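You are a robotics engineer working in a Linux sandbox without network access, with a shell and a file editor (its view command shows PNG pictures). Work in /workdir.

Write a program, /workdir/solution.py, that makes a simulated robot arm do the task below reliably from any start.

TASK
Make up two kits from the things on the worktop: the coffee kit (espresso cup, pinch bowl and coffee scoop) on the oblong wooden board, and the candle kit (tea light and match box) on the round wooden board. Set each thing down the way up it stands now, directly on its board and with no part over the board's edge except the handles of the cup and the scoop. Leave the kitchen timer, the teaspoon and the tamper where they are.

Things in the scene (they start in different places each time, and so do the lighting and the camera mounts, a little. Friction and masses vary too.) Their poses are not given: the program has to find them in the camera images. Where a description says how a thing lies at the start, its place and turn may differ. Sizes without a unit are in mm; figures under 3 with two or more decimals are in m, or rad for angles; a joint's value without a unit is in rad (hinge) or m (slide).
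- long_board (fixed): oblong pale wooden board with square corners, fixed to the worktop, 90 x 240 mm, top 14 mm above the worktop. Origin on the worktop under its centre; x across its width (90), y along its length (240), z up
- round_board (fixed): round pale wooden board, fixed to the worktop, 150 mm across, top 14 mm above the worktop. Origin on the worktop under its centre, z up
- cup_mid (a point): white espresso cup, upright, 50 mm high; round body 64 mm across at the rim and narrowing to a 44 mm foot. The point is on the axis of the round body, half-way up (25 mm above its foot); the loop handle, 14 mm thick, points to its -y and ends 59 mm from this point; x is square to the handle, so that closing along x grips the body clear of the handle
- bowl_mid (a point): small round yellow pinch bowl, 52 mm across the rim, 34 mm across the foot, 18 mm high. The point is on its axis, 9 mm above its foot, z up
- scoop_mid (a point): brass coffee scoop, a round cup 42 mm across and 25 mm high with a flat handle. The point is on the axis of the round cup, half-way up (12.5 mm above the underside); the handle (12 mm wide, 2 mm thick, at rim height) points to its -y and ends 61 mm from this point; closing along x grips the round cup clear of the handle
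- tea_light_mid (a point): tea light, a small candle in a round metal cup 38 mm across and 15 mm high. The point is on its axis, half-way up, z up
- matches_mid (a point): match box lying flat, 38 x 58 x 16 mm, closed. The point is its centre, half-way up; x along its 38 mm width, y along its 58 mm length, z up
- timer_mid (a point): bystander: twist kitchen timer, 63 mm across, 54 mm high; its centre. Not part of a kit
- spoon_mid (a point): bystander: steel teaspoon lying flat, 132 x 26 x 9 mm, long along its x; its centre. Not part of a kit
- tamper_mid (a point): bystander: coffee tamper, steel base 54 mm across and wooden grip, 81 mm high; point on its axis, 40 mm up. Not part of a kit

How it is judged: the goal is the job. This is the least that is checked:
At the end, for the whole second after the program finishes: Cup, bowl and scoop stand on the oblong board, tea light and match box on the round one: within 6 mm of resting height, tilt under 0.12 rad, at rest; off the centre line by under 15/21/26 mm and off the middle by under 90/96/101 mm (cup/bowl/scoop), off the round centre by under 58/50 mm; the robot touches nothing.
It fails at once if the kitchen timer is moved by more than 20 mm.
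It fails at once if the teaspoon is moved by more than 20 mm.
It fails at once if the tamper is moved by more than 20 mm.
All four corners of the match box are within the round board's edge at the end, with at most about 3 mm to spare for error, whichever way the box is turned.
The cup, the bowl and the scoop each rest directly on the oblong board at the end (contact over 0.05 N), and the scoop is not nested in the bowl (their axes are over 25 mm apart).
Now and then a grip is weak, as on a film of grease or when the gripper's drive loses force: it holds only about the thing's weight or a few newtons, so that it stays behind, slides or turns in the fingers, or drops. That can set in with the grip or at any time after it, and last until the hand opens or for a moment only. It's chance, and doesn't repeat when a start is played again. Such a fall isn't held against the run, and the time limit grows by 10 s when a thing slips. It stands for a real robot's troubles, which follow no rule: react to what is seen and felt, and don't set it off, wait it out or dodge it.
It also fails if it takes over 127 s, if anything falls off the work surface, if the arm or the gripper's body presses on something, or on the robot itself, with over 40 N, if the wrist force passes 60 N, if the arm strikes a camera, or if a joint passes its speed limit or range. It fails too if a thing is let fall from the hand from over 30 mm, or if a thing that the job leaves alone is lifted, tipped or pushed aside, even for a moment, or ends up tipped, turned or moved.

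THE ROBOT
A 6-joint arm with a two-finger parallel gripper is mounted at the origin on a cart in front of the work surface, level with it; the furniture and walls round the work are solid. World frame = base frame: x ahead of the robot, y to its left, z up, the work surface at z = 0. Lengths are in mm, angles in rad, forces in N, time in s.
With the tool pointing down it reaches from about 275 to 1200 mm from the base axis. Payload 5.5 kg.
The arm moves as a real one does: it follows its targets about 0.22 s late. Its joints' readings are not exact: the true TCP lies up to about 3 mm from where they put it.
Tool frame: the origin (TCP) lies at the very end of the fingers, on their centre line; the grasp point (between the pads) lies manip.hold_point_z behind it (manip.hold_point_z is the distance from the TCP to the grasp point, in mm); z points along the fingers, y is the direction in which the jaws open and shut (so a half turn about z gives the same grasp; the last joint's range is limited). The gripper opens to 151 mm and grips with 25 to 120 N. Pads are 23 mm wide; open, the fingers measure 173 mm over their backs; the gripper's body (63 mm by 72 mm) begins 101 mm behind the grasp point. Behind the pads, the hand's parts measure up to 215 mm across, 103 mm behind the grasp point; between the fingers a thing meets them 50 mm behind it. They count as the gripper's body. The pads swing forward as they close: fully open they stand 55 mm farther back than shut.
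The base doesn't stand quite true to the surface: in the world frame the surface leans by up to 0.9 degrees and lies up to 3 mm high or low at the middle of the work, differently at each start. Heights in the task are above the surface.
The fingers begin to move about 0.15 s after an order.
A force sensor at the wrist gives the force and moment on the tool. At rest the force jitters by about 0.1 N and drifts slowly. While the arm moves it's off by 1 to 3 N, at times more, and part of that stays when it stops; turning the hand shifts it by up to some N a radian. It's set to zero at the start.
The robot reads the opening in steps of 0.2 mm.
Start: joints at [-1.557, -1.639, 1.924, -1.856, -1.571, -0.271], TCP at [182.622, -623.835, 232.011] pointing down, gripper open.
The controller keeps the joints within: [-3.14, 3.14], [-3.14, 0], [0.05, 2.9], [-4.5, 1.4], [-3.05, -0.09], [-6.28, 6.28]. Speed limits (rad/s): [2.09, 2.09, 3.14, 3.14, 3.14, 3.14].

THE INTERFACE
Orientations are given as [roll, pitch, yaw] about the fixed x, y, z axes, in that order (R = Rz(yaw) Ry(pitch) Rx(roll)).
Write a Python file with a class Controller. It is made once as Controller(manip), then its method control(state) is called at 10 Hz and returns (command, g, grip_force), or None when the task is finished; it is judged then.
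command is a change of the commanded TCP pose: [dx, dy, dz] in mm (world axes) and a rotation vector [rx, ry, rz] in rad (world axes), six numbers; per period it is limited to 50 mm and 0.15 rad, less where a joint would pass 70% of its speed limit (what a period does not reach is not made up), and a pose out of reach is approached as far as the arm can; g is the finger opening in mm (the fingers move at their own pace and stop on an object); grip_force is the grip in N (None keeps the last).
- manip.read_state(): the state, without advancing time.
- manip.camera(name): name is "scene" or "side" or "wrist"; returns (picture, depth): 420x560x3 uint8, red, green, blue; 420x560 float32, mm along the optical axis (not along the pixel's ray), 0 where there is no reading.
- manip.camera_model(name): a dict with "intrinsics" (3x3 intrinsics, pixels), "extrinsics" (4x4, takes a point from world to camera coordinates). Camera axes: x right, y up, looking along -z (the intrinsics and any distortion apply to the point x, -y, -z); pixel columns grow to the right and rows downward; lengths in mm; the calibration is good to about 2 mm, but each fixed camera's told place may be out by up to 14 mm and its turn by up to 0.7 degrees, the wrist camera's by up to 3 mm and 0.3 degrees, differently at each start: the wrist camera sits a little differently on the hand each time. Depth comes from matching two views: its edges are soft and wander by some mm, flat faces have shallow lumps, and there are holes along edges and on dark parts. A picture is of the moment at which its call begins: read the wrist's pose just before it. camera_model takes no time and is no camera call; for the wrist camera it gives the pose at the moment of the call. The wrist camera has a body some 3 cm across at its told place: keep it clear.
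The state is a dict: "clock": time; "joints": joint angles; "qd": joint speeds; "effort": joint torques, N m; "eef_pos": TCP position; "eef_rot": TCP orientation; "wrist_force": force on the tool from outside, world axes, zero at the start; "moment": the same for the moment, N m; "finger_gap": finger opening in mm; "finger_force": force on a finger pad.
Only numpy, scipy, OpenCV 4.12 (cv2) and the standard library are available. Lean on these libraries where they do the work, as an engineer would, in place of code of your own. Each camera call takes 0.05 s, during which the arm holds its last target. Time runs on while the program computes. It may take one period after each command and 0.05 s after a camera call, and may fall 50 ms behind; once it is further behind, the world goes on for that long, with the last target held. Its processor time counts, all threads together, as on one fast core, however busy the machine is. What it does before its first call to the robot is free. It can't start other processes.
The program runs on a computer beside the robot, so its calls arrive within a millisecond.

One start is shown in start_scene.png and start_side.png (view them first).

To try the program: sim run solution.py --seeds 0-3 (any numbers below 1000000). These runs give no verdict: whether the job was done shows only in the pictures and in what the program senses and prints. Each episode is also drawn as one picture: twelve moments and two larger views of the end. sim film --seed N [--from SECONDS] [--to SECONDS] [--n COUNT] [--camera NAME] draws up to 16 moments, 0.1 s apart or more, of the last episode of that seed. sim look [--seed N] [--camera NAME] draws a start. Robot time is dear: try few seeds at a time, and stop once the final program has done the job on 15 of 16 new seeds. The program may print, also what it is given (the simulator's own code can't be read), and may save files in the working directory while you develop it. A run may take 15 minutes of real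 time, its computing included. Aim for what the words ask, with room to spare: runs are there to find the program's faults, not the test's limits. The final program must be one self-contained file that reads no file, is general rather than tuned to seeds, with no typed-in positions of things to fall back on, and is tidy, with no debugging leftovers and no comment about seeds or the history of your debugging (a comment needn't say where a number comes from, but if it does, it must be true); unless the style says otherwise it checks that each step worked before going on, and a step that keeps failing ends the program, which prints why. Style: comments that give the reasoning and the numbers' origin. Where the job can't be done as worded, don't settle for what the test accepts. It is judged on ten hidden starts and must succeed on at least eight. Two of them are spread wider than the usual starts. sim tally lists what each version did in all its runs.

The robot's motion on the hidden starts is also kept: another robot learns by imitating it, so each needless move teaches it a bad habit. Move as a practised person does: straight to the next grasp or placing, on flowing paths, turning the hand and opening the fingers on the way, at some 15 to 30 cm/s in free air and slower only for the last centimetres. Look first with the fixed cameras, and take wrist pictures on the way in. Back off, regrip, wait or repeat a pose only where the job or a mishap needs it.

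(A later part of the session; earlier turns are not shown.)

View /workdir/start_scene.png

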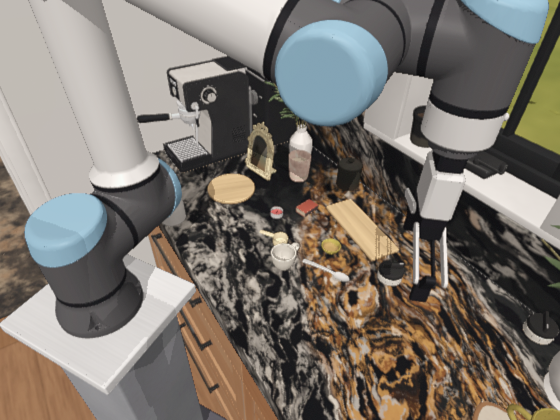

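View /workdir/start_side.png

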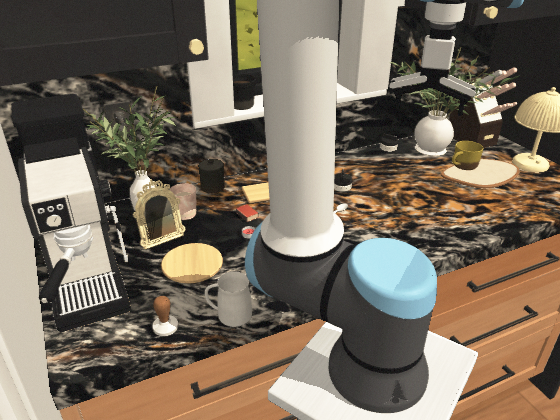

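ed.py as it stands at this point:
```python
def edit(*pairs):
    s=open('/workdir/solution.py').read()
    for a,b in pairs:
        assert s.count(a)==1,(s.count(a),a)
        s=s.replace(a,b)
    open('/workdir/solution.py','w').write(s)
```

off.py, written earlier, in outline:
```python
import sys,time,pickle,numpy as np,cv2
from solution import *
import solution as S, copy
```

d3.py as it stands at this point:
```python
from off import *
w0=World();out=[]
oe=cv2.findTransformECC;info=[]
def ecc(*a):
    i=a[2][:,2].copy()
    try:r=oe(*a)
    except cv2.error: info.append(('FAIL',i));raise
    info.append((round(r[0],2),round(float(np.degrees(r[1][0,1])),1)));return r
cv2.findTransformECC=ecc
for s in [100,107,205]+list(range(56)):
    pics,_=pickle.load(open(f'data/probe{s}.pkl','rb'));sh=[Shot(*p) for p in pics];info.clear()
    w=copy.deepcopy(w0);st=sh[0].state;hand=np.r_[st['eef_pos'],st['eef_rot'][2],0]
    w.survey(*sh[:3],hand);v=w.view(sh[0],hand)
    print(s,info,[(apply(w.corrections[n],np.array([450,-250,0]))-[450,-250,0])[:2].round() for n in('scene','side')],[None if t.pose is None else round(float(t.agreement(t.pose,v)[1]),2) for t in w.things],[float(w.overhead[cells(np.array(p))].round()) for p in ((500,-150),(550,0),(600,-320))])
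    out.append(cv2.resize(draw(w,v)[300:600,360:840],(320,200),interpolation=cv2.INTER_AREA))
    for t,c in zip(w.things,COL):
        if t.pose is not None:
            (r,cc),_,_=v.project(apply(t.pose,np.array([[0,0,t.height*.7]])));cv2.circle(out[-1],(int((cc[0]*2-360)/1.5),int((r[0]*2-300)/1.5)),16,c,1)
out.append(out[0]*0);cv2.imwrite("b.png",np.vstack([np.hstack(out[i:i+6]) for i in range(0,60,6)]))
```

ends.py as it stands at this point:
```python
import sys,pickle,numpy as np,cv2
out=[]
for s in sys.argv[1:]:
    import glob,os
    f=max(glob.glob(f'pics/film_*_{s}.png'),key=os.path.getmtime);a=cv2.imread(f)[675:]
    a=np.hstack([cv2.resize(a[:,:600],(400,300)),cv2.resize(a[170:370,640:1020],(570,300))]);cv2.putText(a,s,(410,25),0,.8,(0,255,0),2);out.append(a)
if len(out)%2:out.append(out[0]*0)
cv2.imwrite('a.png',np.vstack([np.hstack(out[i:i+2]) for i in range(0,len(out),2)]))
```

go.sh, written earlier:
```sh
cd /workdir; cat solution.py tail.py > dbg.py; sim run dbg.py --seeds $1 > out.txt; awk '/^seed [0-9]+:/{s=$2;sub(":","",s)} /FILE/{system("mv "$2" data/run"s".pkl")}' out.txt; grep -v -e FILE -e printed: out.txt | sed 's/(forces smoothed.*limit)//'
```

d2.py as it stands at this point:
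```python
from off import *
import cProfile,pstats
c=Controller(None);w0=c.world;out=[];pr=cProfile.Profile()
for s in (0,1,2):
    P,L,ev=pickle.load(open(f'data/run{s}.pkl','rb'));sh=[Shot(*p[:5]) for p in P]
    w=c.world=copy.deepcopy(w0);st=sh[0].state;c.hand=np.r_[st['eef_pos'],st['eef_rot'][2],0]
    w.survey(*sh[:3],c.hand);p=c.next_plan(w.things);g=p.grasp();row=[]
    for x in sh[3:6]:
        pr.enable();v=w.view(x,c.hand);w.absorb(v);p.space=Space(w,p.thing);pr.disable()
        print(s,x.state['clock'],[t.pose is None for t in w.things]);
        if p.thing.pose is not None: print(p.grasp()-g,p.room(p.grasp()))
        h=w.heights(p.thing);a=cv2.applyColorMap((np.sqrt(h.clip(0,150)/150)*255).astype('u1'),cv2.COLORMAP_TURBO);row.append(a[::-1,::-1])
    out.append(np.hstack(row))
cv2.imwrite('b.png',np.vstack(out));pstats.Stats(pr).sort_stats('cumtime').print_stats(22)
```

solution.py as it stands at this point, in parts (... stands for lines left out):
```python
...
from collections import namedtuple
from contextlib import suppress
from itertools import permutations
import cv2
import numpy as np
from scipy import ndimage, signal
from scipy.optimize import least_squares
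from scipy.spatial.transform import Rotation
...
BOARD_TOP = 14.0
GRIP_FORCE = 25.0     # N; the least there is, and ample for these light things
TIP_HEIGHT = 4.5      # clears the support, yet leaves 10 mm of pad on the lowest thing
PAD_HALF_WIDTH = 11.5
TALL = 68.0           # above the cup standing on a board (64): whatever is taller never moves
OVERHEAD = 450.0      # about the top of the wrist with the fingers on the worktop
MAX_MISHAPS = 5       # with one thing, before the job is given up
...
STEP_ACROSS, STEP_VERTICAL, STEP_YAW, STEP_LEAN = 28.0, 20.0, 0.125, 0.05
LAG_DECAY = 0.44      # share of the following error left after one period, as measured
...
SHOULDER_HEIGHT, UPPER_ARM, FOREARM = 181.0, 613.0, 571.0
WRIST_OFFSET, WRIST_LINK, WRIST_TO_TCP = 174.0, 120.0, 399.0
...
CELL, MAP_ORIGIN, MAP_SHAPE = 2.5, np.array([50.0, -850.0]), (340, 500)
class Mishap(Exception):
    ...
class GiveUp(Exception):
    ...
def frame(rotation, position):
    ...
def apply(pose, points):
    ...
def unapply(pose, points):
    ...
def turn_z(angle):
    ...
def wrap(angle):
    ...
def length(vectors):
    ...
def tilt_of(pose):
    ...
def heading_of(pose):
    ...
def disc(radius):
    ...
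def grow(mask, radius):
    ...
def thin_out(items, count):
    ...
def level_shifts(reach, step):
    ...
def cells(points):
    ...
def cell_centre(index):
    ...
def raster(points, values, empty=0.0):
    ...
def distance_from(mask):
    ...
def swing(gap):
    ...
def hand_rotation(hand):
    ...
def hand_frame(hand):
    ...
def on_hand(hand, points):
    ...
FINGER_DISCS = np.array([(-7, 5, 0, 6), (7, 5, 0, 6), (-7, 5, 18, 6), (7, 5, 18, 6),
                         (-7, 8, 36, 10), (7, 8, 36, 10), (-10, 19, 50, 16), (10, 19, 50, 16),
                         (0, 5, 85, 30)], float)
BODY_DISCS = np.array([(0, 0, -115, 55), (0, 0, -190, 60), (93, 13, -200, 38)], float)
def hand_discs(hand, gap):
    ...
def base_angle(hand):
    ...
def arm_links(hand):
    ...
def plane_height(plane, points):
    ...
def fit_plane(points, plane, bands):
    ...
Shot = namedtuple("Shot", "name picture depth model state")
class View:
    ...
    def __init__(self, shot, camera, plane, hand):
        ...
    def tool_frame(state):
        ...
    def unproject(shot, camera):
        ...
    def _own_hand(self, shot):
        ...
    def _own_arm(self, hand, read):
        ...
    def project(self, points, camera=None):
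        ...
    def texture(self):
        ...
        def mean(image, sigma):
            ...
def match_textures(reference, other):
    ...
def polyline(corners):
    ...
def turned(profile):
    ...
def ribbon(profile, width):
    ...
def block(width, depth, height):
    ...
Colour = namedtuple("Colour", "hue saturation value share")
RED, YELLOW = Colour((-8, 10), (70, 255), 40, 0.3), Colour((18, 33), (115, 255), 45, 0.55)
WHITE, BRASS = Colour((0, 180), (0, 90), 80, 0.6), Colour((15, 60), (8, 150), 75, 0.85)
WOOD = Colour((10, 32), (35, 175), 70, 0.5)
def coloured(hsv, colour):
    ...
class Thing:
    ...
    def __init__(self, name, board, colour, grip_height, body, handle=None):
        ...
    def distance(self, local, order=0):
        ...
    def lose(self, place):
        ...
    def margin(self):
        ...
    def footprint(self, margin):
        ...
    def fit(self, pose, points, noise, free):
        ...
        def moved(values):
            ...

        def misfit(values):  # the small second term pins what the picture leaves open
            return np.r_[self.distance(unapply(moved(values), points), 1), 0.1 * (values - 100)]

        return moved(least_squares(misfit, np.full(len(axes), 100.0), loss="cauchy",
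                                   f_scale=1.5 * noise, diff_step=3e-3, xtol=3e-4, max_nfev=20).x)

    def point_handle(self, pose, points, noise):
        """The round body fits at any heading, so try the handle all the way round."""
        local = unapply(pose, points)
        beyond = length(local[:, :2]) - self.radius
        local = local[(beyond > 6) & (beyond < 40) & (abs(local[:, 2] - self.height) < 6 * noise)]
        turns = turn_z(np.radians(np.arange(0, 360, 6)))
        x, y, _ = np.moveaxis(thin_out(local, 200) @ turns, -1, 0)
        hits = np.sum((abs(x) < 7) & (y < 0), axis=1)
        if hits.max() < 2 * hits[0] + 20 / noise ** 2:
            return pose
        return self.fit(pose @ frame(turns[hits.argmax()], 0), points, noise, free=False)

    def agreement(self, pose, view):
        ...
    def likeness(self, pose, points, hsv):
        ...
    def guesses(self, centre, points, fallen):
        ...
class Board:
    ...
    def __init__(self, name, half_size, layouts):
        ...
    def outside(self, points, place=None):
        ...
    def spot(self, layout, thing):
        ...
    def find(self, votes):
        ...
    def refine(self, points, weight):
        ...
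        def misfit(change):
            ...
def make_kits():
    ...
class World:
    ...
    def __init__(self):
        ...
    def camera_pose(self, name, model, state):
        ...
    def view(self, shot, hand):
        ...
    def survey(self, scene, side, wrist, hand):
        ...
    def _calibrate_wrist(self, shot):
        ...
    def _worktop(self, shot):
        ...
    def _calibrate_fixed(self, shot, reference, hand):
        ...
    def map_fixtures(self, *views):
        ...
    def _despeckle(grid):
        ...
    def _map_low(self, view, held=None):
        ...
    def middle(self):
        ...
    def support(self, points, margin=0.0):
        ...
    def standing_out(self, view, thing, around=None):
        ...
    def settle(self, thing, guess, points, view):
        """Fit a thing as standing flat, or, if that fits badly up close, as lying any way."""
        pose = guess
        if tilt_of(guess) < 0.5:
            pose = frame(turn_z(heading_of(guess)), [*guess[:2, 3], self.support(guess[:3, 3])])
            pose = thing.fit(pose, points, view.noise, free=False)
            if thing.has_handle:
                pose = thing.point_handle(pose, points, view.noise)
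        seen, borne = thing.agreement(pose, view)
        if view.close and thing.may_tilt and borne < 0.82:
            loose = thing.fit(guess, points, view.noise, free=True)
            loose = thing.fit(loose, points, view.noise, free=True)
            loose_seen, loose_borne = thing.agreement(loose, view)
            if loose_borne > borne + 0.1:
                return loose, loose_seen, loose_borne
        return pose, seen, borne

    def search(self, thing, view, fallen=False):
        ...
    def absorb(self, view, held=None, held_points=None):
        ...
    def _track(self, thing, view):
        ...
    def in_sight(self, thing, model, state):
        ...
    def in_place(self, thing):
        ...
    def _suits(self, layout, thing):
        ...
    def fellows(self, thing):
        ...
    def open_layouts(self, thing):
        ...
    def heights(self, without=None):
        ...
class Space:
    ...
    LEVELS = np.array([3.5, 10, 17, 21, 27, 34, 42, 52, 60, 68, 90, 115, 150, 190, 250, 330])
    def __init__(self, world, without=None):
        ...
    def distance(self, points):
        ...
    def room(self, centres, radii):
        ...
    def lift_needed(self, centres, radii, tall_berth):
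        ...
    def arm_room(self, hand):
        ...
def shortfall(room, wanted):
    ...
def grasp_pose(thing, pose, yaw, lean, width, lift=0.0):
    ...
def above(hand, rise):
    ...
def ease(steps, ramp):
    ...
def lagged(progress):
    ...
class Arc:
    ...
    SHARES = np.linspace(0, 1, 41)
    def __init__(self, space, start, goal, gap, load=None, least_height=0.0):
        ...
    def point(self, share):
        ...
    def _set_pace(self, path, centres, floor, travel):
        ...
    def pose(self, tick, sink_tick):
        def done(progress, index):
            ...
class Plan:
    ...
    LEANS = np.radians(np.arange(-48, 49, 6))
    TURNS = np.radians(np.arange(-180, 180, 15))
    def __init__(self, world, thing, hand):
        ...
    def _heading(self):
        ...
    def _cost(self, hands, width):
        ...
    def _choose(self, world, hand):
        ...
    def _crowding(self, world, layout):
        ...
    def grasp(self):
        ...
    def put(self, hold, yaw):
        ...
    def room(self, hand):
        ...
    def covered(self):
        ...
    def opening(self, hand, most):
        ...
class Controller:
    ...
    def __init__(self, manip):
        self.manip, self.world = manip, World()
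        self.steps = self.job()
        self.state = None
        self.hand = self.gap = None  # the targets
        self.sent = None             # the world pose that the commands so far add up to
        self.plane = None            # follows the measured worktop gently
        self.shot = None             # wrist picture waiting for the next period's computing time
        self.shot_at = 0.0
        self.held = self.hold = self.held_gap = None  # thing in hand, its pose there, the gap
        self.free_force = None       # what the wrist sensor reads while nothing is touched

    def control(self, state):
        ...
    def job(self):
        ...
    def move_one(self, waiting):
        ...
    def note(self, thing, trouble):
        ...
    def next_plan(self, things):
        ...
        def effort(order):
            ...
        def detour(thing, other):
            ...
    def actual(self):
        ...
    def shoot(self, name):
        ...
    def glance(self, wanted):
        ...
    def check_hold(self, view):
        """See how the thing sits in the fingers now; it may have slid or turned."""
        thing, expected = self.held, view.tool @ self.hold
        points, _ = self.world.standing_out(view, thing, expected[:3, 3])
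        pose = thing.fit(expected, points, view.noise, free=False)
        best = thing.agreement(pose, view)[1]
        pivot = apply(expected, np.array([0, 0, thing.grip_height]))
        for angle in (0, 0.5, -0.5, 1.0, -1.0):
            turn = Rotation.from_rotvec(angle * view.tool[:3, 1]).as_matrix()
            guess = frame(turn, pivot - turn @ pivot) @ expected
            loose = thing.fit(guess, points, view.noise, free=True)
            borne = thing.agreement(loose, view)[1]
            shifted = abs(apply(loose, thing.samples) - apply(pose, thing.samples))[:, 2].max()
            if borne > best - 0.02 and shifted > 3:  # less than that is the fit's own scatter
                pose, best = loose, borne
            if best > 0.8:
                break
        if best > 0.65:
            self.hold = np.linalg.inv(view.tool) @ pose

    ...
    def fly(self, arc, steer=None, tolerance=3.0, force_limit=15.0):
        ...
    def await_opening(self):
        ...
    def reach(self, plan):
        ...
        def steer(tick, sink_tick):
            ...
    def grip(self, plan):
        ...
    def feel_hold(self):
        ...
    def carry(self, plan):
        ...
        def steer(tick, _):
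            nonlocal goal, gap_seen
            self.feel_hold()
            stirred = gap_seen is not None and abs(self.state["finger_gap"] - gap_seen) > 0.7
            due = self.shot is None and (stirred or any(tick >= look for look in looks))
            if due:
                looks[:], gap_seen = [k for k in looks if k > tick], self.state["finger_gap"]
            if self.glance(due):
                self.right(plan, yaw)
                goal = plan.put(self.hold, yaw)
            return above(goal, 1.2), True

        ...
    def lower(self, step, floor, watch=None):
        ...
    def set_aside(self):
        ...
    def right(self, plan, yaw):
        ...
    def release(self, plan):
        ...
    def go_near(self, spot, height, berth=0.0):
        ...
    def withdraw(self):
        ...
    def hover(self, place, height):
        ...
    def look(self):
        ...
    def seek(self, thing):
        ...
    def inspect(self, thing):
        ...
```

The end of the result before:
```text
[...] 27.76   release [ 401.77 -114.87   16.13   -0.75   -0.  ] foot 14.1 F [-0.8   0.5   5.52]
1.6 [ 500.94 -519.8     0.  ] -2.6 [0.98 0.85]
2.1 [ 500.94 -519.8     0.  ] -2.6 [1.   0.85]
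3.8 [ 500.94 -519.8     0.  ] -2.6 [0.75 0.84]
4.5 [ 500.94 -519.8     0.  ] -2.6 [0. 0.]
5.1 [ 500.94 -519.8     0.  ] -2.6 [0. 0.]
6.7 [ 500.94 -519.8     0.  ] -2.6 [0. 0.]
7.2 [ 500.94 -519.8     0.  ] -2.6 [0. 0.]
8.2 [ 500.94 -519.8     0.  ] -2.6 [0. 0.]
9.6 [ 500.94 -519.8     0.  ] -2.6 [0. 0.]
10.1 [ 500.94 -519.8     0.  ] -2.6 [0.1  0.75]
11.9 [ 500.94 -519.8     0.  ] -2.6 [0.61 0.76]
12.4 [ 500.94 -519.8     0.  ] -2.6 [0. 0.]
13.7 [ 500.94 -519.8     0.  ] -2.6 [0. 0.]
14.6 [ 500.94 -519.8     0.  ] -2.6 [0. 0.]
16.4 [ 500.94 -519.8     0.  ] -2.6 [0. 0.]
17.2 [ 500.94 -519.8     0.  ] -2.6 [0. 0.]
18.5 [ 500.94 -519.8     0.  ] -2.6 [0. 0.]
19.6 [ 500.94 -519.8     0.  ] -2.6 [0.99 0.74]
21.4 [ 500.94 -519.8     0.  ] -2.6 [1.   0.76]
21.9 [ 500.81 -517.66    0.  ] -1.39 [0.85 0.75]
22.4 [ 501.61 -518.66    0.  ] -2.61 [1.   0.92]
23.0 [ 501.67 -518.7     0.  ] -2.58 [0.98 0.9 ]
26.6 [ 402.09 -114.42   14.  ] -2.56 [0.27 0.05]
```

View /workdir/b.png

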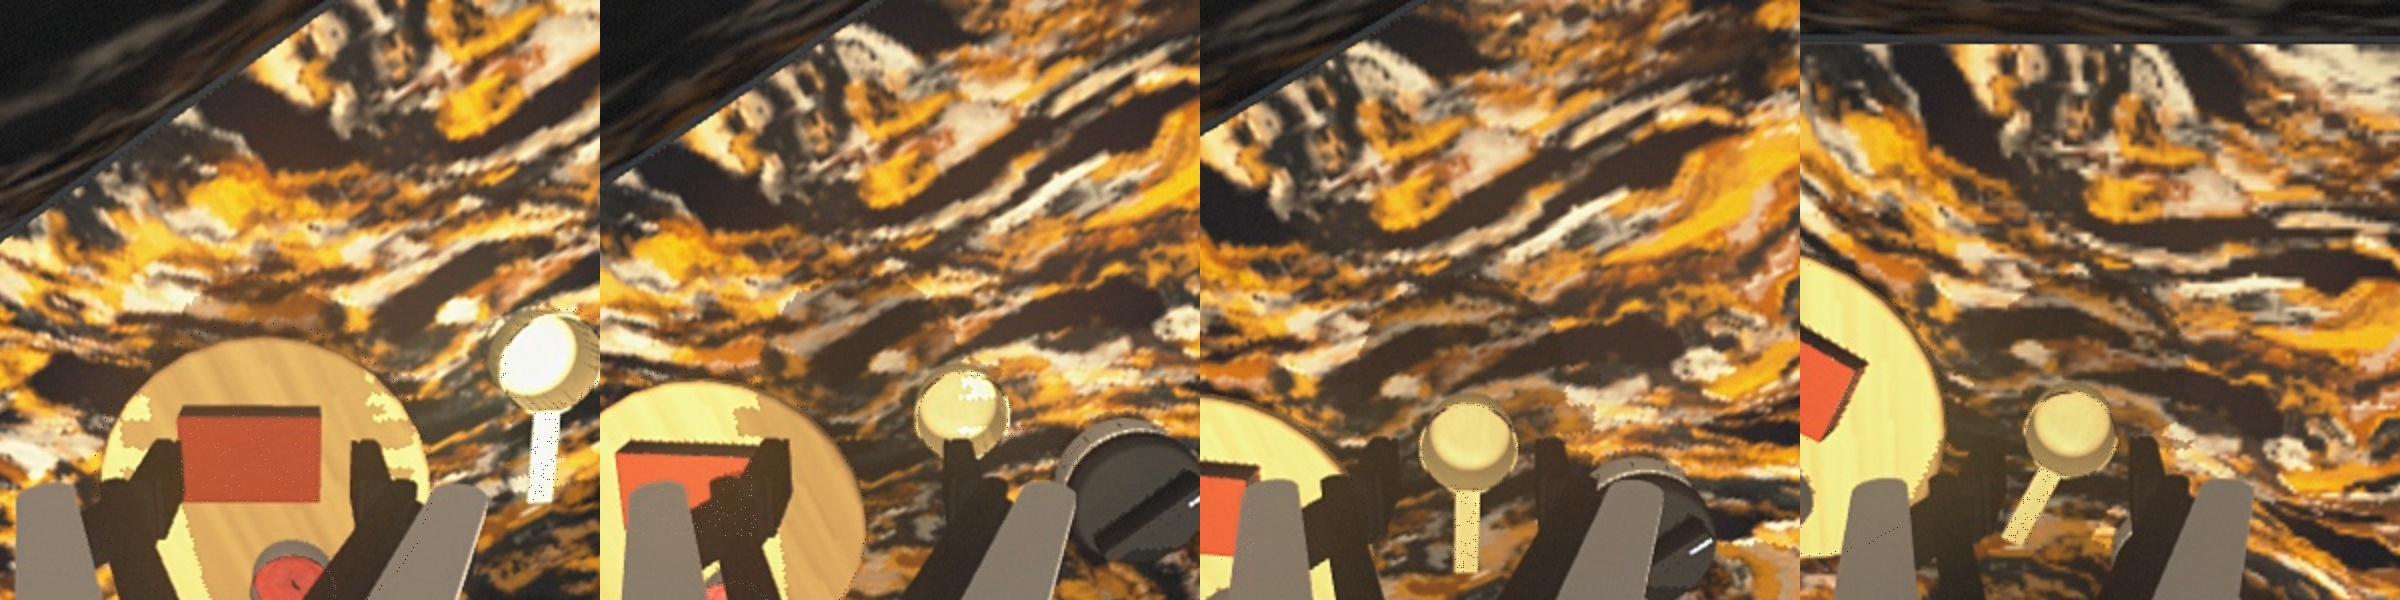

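```bash
cd /workdir; python3 - <<'E'
from ed import edit
edit(('pose = thing.point_handle(pose, points, view.noise)','pose = thing.point_handle(pose, points, view)'),
('''    def point_handle(self, pose, points, noise):
        """The round body fits at any heading, so try the handle all the way round."""
        local = unapply(pose, points)
''','''    def point_handle(self, pose, points, view):
        """The round body fits at any heading, so try the handle all the way round."""
        local, noise = unapply(pose, points), view.noise
'''),
('''        return self.fit(pose @ frame(turns[hits.argmax()], 0), points, noise, free=False)
''','''        # With the handle hidden, a neighbour's side may win that vote: let the depth decide.
        rival = self.fit(pose @ frame(turns[hits.argmax()], 0), points, noise, free=False)
        return max(pose, rival, key=lambda option: self.agreement(option, view)[1])
'''))
E
cat > d8.py <<'E'
from off import *
w0=World();S={t.name:[] for t in w0.things}
for s in (302,304,205,101):
    P,L,ev=pickle.load(open(f'data/run{s}.pkl','rb'));sh=[Shot(p[0],cv2.imdecode(p[1],1),np.float32(p[2]/20),p[3],p[4]) for p in P]
    w=copy.deepcopy(w0);st=sh[0].state;hand=np.r_[st['eef_pos'],st['eef_rot'][2],0];w.survey(*sh[:3],hand)
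    for i in range(3,len(sh)-1):
        if sh[i].name!='wrist':continue
        v=w.view(sh[i],hand);w.plane=v.plane
        for t in w.things:t.pose=P[i][5][t.name]
        if s==302 and 21.7<sh[i].state['clock']<22: w._track(w.things[4],v);print('heading',heading_of(w.things[4].pose))
        for t in w.things:
            if t.name!=P[i][6]:continue
            e=v.tool@P[i][7];p,_=w.standing_out(v,t,e[:3,3]);a=t.fit(e,p,1,False);b=t.fit(e,p,1,True)
            d=(apply(b,t.samples)-apply(a,t.samples))[:,2]
            S[t.name].append((abs(d).max(),apply(b,t.body)[:,2].min()-apply(a,t.body)[:,2].min(),t.agreement(b,v)[1]-t.agreement(a,v)[1]))
for k,v in S.items():print(k);print(np.array(v).T)
E
python3 d8.py
```

```text
heading -2.595418787059166
cup
[[12.53  0.79  0.51  1.    1.08  1.78  1.83  2.24  1.75  1.96]
 [-6.55  0.18  0.17 -0.91 -0.96 -1.14 -1.61 -1.87 -1.56 -1.57]
 [ 0.1  -0.   -0.    0.01  0.01  0.01 -0.02  0.02  0.02  0.02]]
match box
[[ 0.53  0.47  0.92  1.    0.47  0.51  0.56  3.15]
 [ 0.23  0.3   0.78  0.69  0.34  0.19  0.26 -3.14]
 [-0.01 -0.01 -0.01 -0.02 -0.02 -0.01 -0.01  0.19]]
tea light
[[ 0.72  0.46  0.45  0.34  1.6   1.64  0.59  0.71]
 [-0.72 -0.46 -0.42 -0.34 -1.53 -1.58 -0.58 -0.71]
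 [ 0.    0.01 -0.01 -0.    0.05  0.06  0.01  0.  ]]
bowl
[[ 1.3   1.32  1.07  1.08  1.89  1.54  0.93  1.56]
 [-1.09 -1.07 -0.9  -0.87 -1.57 -1.33 -0.75  0.4 ]
 [-0.04 -0.04 -0.04 -0.04  0.01 -0.06 -0.    0.01]]
scoop
[[ 2.48  1.53  0.57  1.44  1.76  0.54  1.86  1.96  1.52]
 [-0.34  0.47 -0.25 -0.31 -0.94 -0.06 -0.07 -0.17  0.07]
 [ 0.   -0.04 -0.   -0.02  0.04 -0.02 -0.02 -0.01 -0.02]]
```

```bash
cd /workdir; python3 - <<'E'
from ed import edit
edit(('''        if best > 0.65:
''','''        sag = apply(pose, thing.body)[:, 2].min() - apply(loose, thing.body)[:, 2].min()
        self.doubt = np.clip(sag + 0.6, 1.2, 4) if best > 0.65 else 8.0
        if best > 0.65:
'''),
('return above(goal, 1.2), True','return above(goal, self.doubt), True'),
('''        self.free_force = None ''','''        self.doubt = 0.0             # how much lower than that the thing might hang
        self.free_force = None '''))
E
python3 d3.py > o3.txt; grep -c -e FAIL -e None o3.txt; awk 'length>100' solution.py; md5sum solution.py; sim run solution.py --seeds 400-407 | grep -v -e printed: -e drawn | sed 's/(forces smoothed.*limit)//' | tee final1.txt; python3 ends.py $(seq 400 407)
```

View /workdir/a.png

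```text
0
01f9fce099ab29341d5a0b3e609df8a0  solution.py
seed 400: ran (27.87 s, 0.42 s of it while the program computed)
  peaks : {'wrist_N': 8.97, 'joint_speed': 0.37}
    Both kits are made up. Seen inside the boards' edges, in mm: cup 13, match box 17, tea light 20, bowl 18, scoop 18.
seed 401: ran (29.63 s, 0.48 s of it while the program computed)
  peaks : {'wrist_N': 8.52, 'joint_speed': 0.33}
    Both kits are made up. Seen inside the boards' edges, in mm: cup 12, match box 15, tea light 14, bowl 19, scoop 16.
seed 402: ran (29.82 s, 0.42 s of it while the program computed)
  peaks : {'wrist_N': 9.33, 'joint_speed': 0.32}
    Both kits are made up. Seen inside the boards' edges, in mm: cup 11, match box 17, tea light 18, bowl 17, scoop 17.
seed 403: ran (28.82 s, 0.42 s of it while the program computed)
  peaks : {'wrist_N': 10.73, 'joint_speed': 0.43}
    Both kits are made up. Seen inside the boards' edges, in mm: cup 13, match box 20, tea light 19, bowl 14, scoop 18.
seed 404: ran (27.7 s, 0.5 s of it while the program computed)
  peaks : {'wrist_N': 9.69, 'joint_speed': 0.35}
    Both kits are made up. Seen inside the boards' edges, in mm: cup 12, match box 22, tea light 16, bowl 16, scoop 18.
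seed 405: ran (30.27 s, 0.47 s of it while the program computed)
  peaks : {'wrist_N': 8.62, 'joint_speed': 0.49}
    Both kits are made up. Seen inside the boards' edges, in mm: cup 13, match box 16, tea light 17, bowl 15, scoop 16.
seed 406: ran (28.61 s, 0.41 s of it while the program computed)
  peaks : {'wrist_N': 9.64, 'joint_speed': 0.31}
    Both kits are made up. Seen inside the boards' edges, in mm: cup 13, match box 18, tea light 15, bowl 18, scoop 17.
seed 407: ran (30.62 s, 0.53 s of it while the program computed)
  peaks : {'wrist_N': 12.29, 'joint_speed': 0.38}
    Both kits are made up. Seen inside the boards' edges, in mm: cup 12, match box 18, tea light 17, bowl 18, scoop 16.
8 run
```

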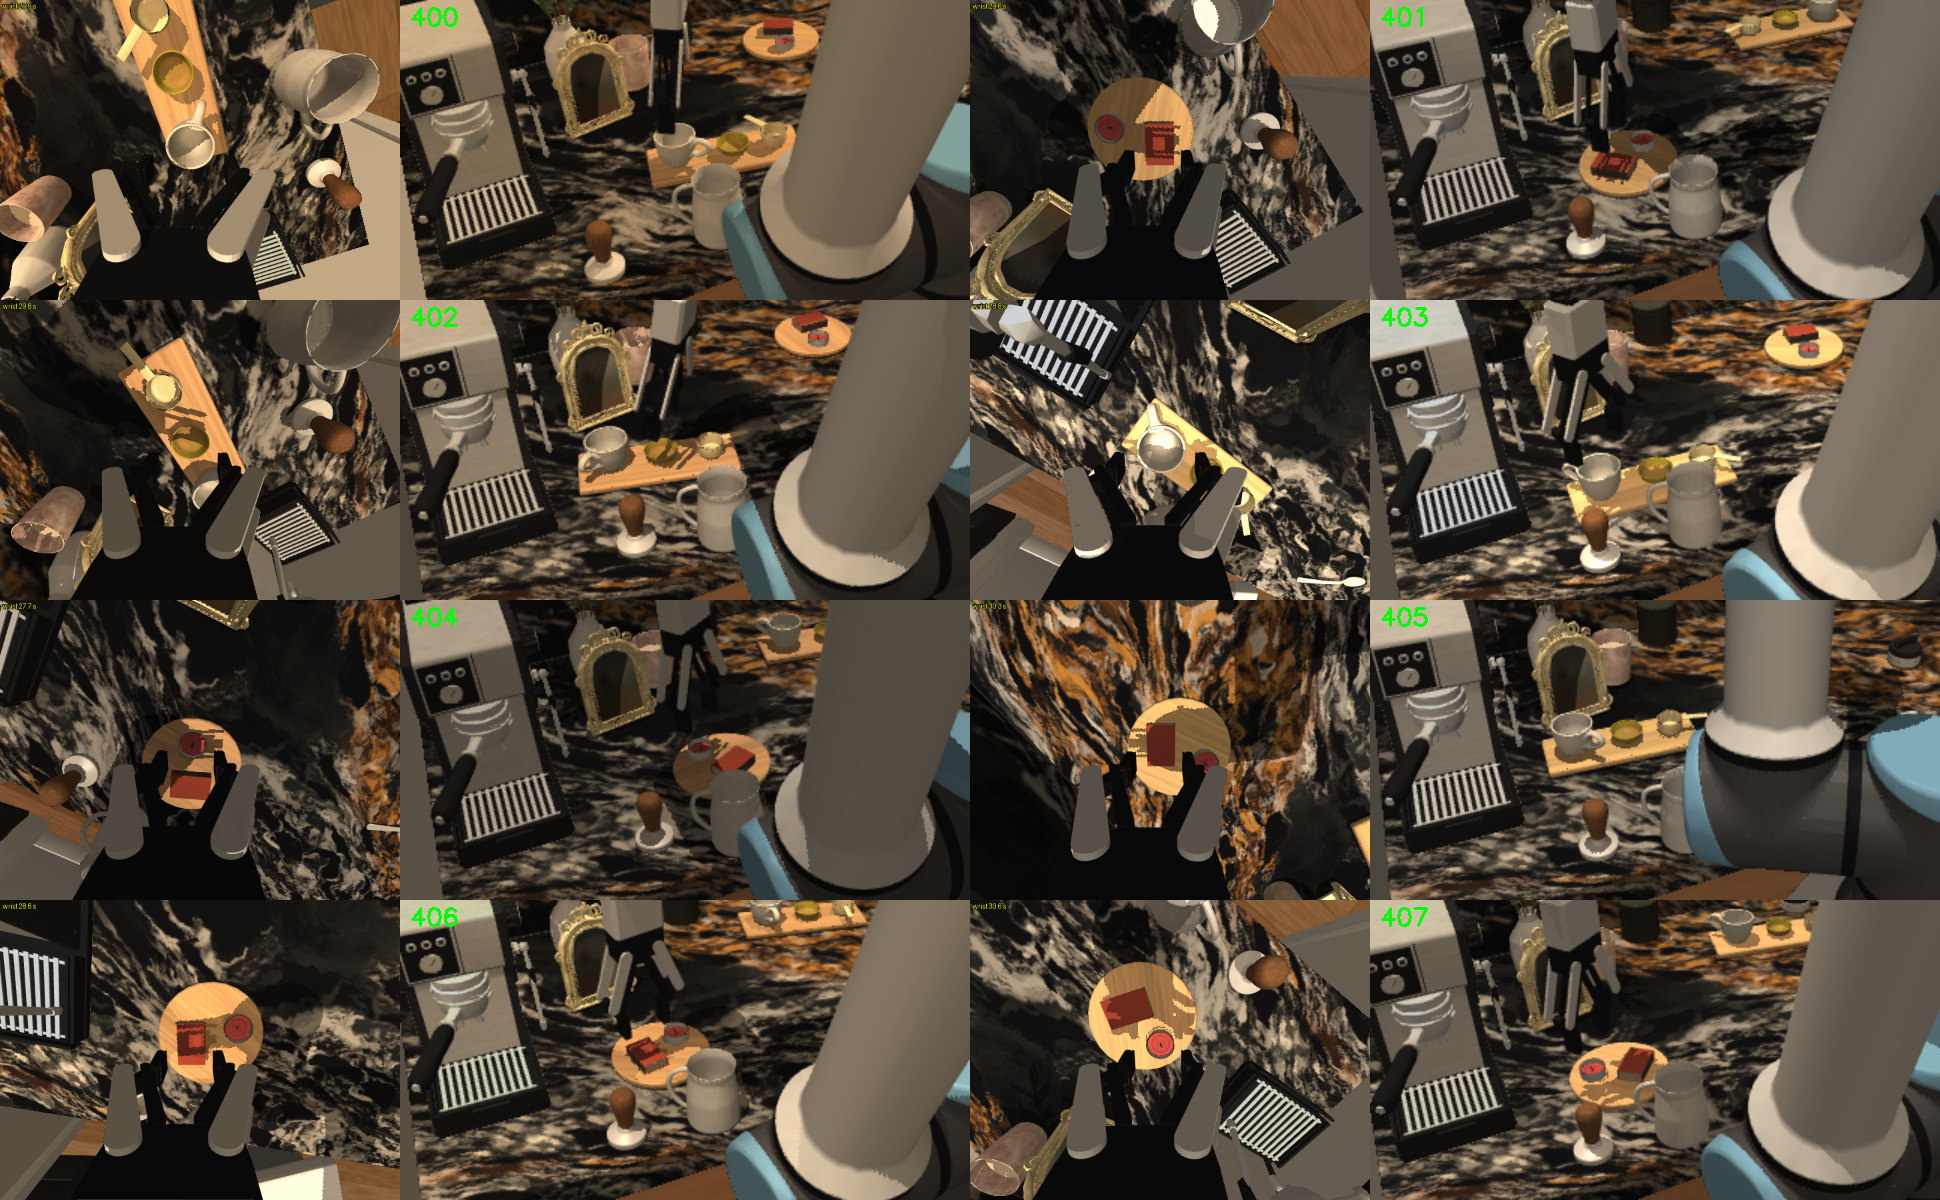

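```bash
cd /workdir; sim run solution.py --seeds 408-415 | grep -v -e printed: -e drawn | sed 's/(forces smoothed.*limit)//' | tee final2.txt; python3 ends.py $(seq 408 415); md5sum solution.py; for s in $(seq 400 415); do sim film --seed $s --n 2 --camera scene >/dev/null; done; python3 - <<'E'
import cv2,glob,numpy as np
o=[]
for s in range(400,416):
    a=cv2.imread(glob.glob(f'pics/part_*_{s}.png')[0]);h=a.shape[0];w=h*4//3
    f=[cv2.resize(a[int(.33*h):int(.78*h),k*w+int(.24*w):k*w+int(.82*w)],(470,274),interpolation=cv2.INTER_CUBIC) for k in (0,1)]
    cv2.putText(f[0],str(s),(5,25),0,.8,(0,255,0),2);o.append(np.hstack(f))
print(a.shape);cv2.imwrite('b.png',np.vstack([np.hstack(o[i:i+2]) for i in range(0,16,2)]))
E
sim tally | tail -30
```

View /workdir/a.png

View /workdir/b.png

```text
seed 408: ran (27.53 s, 0.38 s of it while the program computed)
  peaks : {'wrist_N': 11.03, 'joint_speed': 0.52}
    Both kits are made up. Seen inside the boards' edges, in mm: cup 11, match box 17, tea light 16, bowl 15, scoop 15.
seed 409: ran (28.97 s, 0.42 s of it while the program computed)
  peaks : {'wrist_N': 10.09, 'joint_speed': 0.31}
    Both kits are made up. Seen inside the boards' edges, in mm: cup 12, match box 20, tea light 16, bowl 17, scoop 15.
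seed 410: ran (28.41 s, 0.41 s of it while the program computed)
  peaks : {'wrist_N': 9.4, 'joint_speed': 0.4}
    Both kits are made up. Seen inside the boards' edges, in mm: cup 12, match box 17, tea light 16, bowl 16, scoop 16.
seed 411: ran (29.8 s, 0.45 s of it while the program computed)
  peaks : {'wrist_N': 11.49, 'joint_speed': 0.4}
    Both kits are made up. Seen inside the boards' edges, in mm: cup 11, match box 15, tea light 17, bowl 17, scoop 17.
seed 412: ran (31.2 s, 0.4 s of it while the program computed)
  peaks : {'wrist_N': 9.41, 'joint_speed': 0.33}
    Both kits are made up. Seen inside the boards' edges, in mm: cup 13, match box 15, tea light 17, bowl 18, scoop 16.
seed 413: ran (30.14 s, 0.64 s of it while the program computed)
  peaks : {'wrist_N': 10.84, 'joint_speed': 0.43}
    3.9 s, match box: it slipped in the fingers
    Both kits are made up. Seen inside the boards' edges, in mm: cup 13, match box 19, tea light 15, bowl 19, scoop 16.
seed 414: ran (29.77 s, 0.42 s of it while the program computed)
  peaks : {'wrist_N': 8.75, 'joint_speed': 0.3}
    Both kits are made up. Seen inside the boards' edges, in mm: cup 13, match box 21, tea light 18, bowl 19, scoop 16.
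seed 415: ran (27.1 s, 0.5 s of it while the program computed)
  peaks : {'wrist_N': 9.7, 'joint_speed': 0.39}
    Both kits are made up. Seen inside the boards' edges, in mm: cup 10, match box 16, tea light 17, bowl 17, scoop 16.
8 run
01f9fce099ab29341d5a0b3e609df8a0  solution.py
(450, 1200, 3)
versions 1-5: 62 runs
version 6, dbg.py: 6 runs, on seeds 0-5; peak wrist force 10 N, highest fall 0 mm, largest shift of a thing to be left alone 0 mm
version 7, dbg.py: 8 runs, on seeds 6-13; peak wrist force 23 N, highest fall 0 mm, largest shift of a thing to be left alone 0 mm
version 8, dbg_fault.py: 4 runs, on seeds 14-17; peak wrist force 35 N, highest fall 40 mm, largest shift of a thing to be left alone 0 mm
version 9, dbg_fault.py: 4 runs, on seeds 14-17; peak wrist force 41 N, highest fall 36 mm, largest shift of a thing to be left alone 0 mm
version 10, solution.py: 8 runs, on seeds 100-107; peak wrist force 39 N, highest fall 0 mm, largest shift of a thing to be left alone 0 mm
version 11, dbg.py: 1 runs, on seeds 101; peak wrist force 11 N, highest fall 0 mm, largest shift of a thing to be left alone 0 mm
version 12, solution.py: 8 runs, on seeds 200-207; peak wrist force 12 N, highest fall 0 mm, largest shift of a thing to be left alone 0 mm
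version 13, dbg.py: 1 runs, on seeds 205; peak wrist force 9 N, highest fall 0 mm, largest shift of a thing to be left alone 0 mm
version 14, dbg_fault.py: 1 runs, on seeds 53; peak wrist force 16 N, highest fall 54 mm, largest shift of a thing to be left alone 0 mm
version 15, solution.py: 8 runs, on seeds 300-307; peak wrist force 44 N, highest fall 0 mm, largest shift of a thing to be left alone 0 mm
version 16, dbg.py: 2 runs, on seeds 302,304; peak wrist force 12 N, highest fall 0 mm, largest shift of a thing to be left alone 0 mm
version 17, solution.py as it stands: 16 runs, on seeds 400-415; peak wrist force 12 N, highest fall 0 mm, largest shift of a thing to be left alone 0 mm
```

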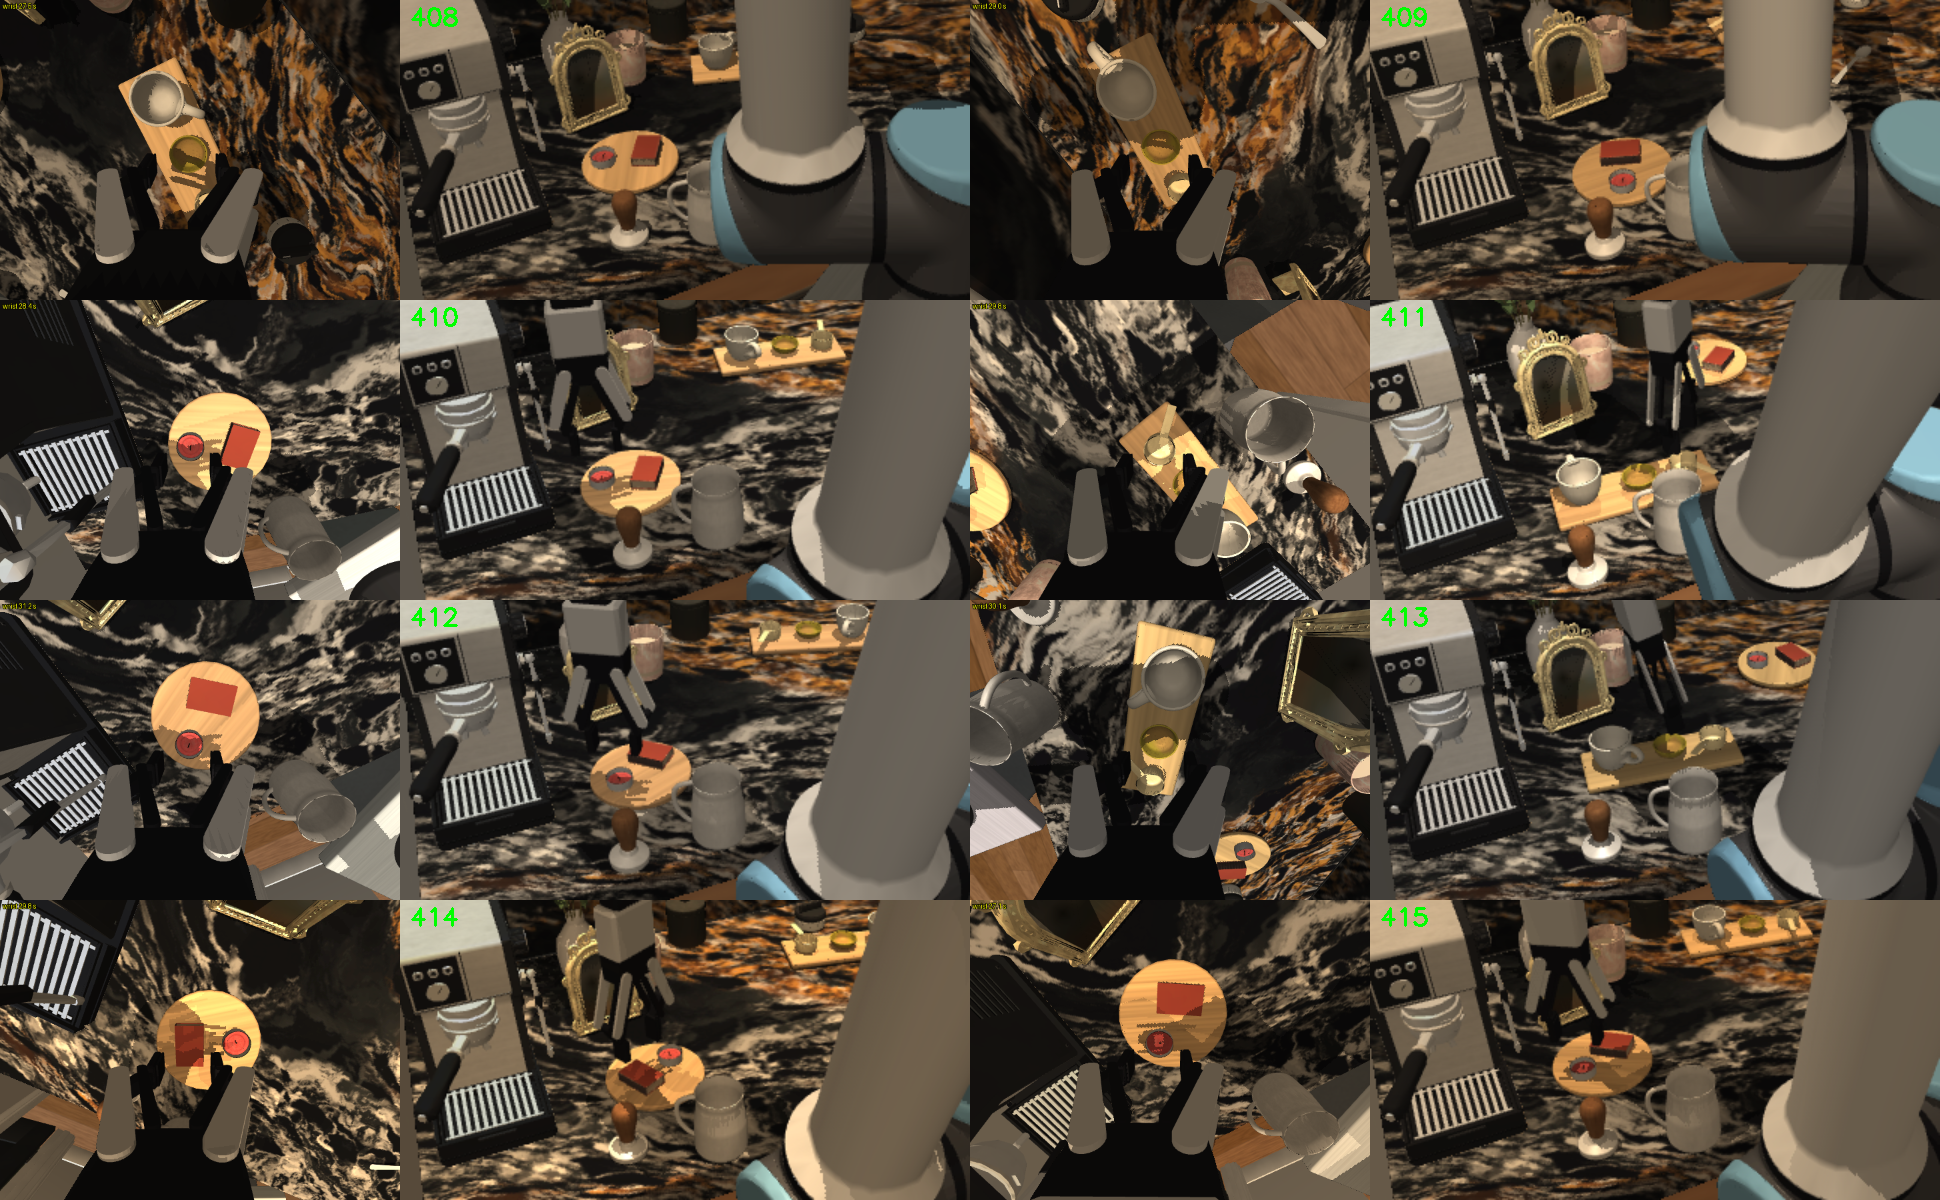

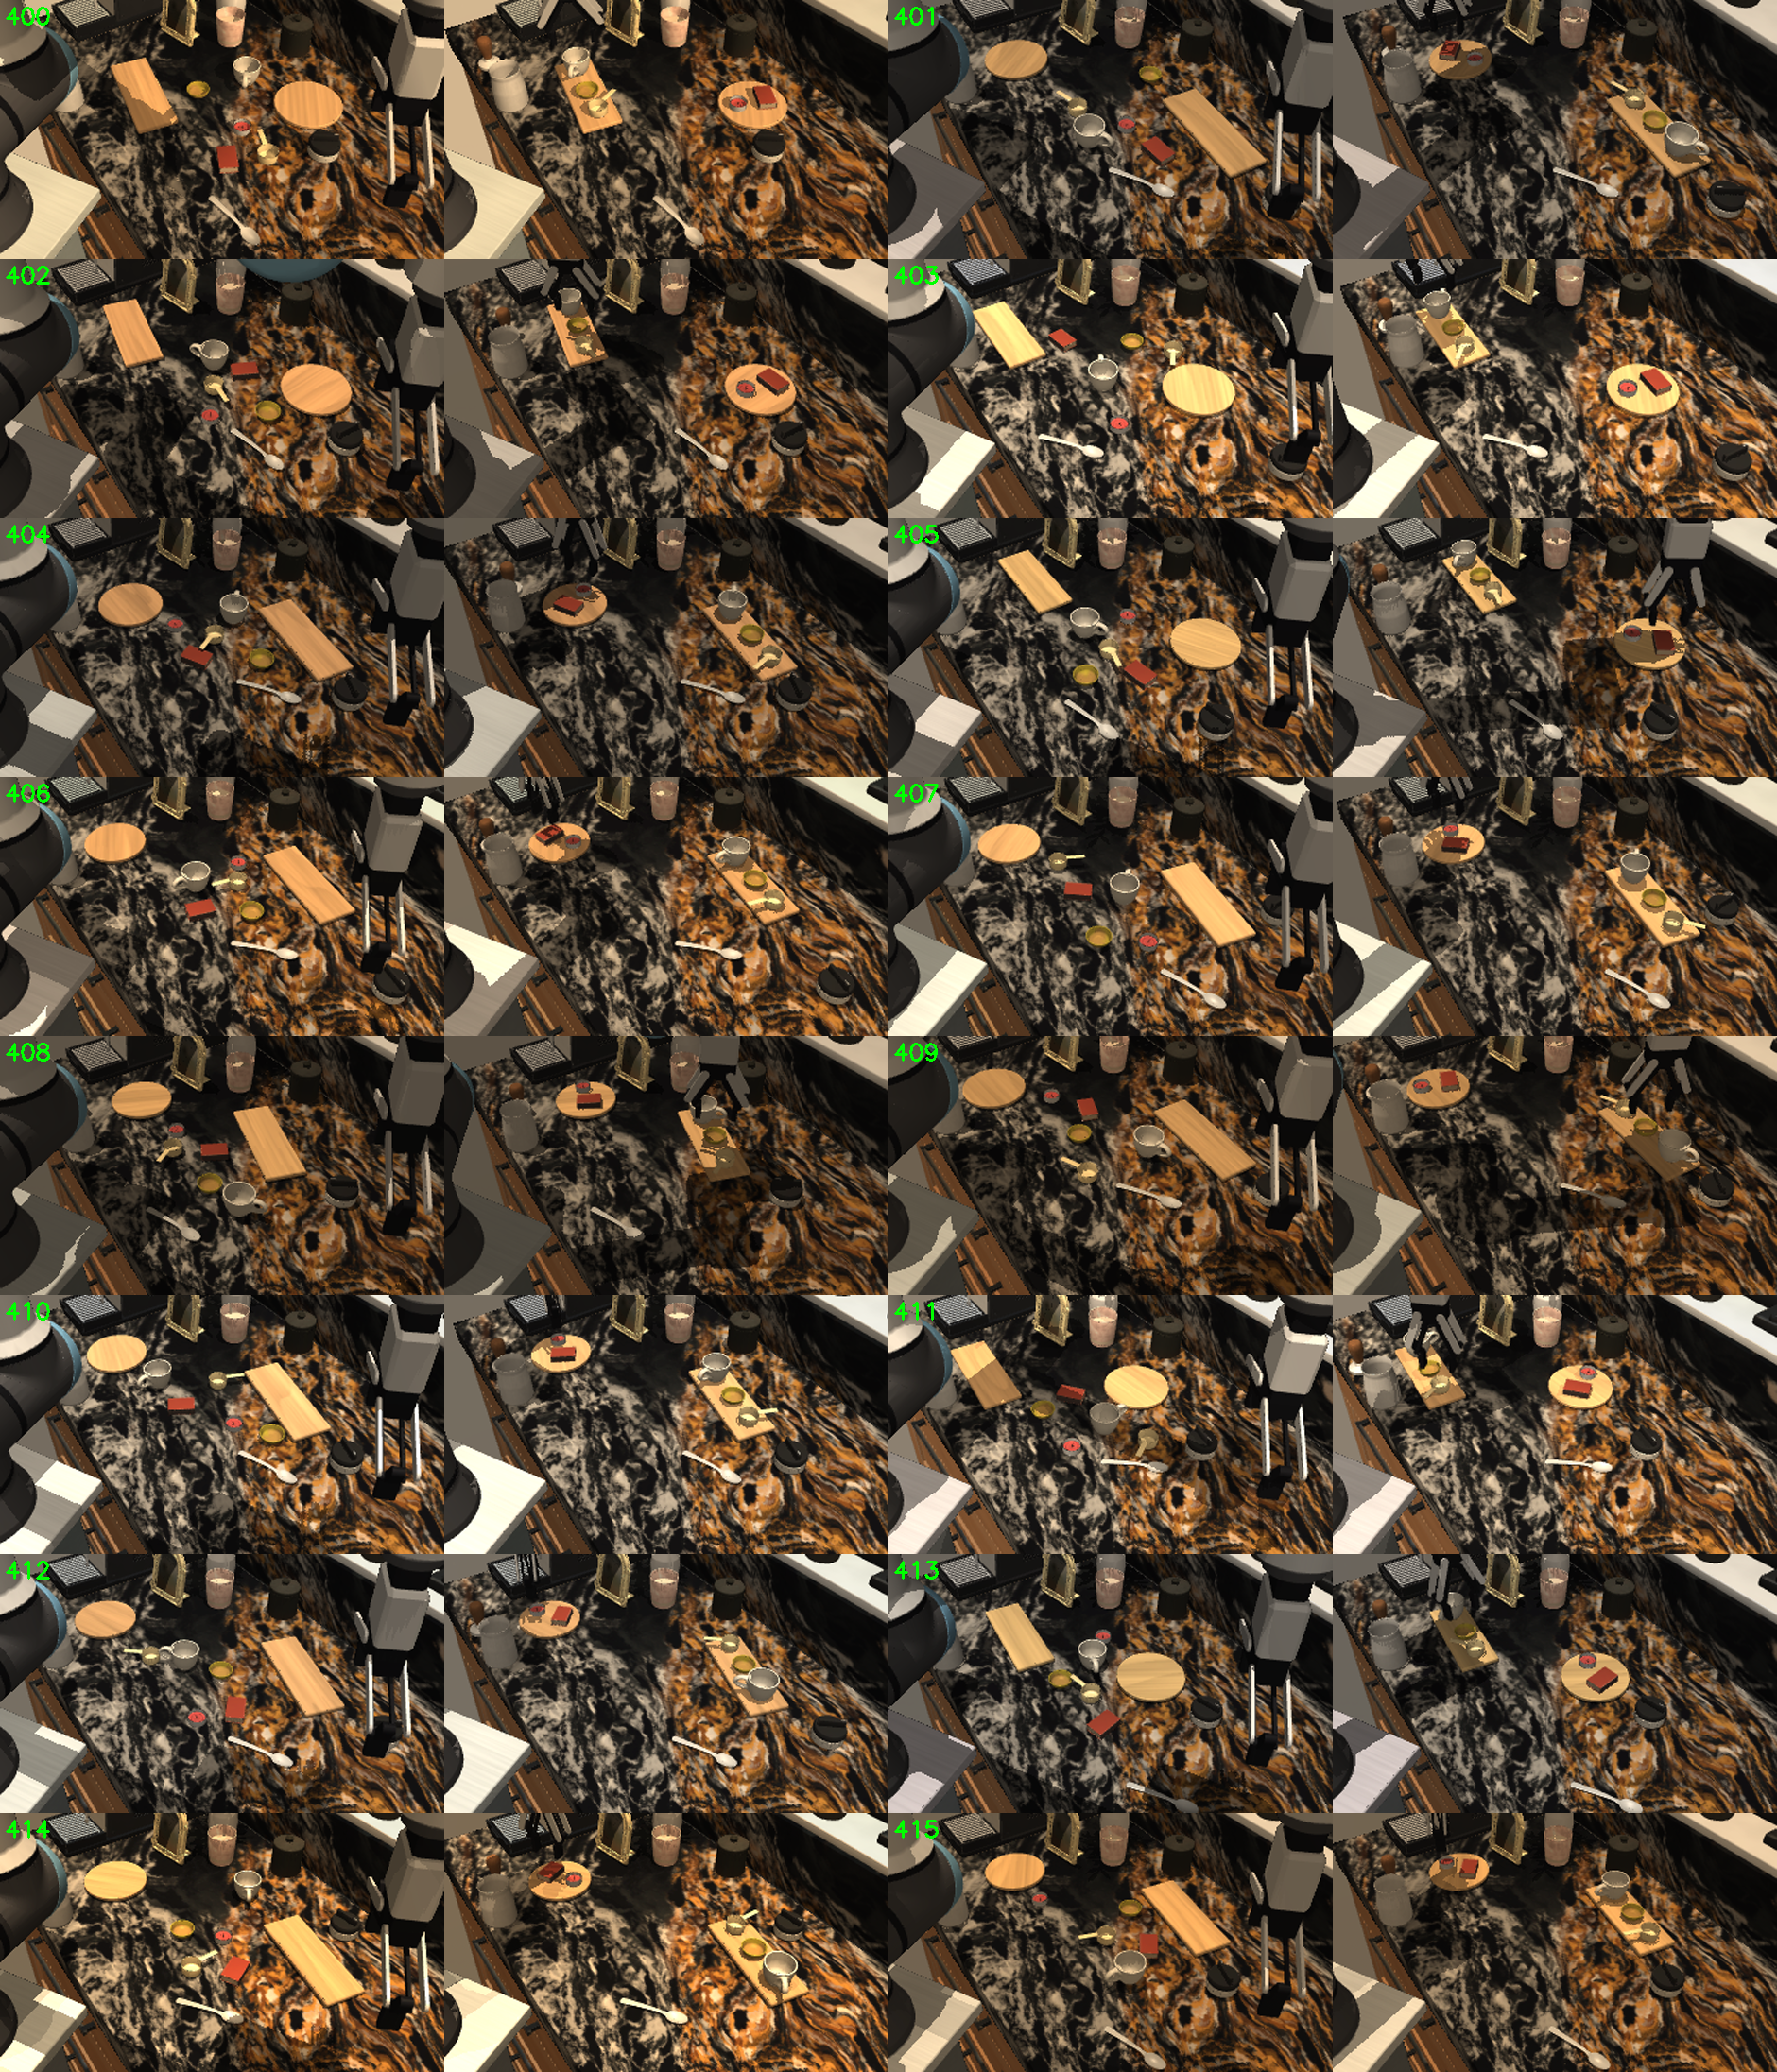

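```bash
cd /workdir; grep -n -i -E 'seed|debug|open\(|pickle|^import|^from|print\(' solution.py; rm -rf data __pycache__ a.png b.png out.txt o3.txt final[12].txt d[2-8].py dbg.py dbg_fault.py dry.py dry2.py ed.py ends.py fault.py go.sh gof.sh lib.py maps.py odd.py off.py probe.py probe0.py show.py sol_log.py tail.py v.py; md5sum solution.py; ls
```

```text
10:from collections import namedtuple
11:from contextlib import suppress
12:from itertools import permutations
14:import cv2
15:import numpy as np
16:from scipy import ndimage, signal
17:from scipy.optimize import least_squares
18:from scipy.spatial.transform import Rotation
397:    def footprint(self, margin):
605:                    self.low[thing.footprint(20)] = 0  # its blurred image is no obstacle
832:            heights[thing.footprint(6 if thing.confirmed else 15)] = 0
1159:            print(f"Stopped: {reason}")
1188:                print(f"Both kits are made up. Seen inside the boards' edges, in mm: {margins}.")
1215:        print(f"{self.state['clock']:.1f} s, {thing.name}: {trouble}")
1411:        self.world.low[thing.footprint(8)] = 0
01f9fce099ab29341d5a0b3e609df8a0  solution.py
pics
solution.py
start_scene.png
start_side.png
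```

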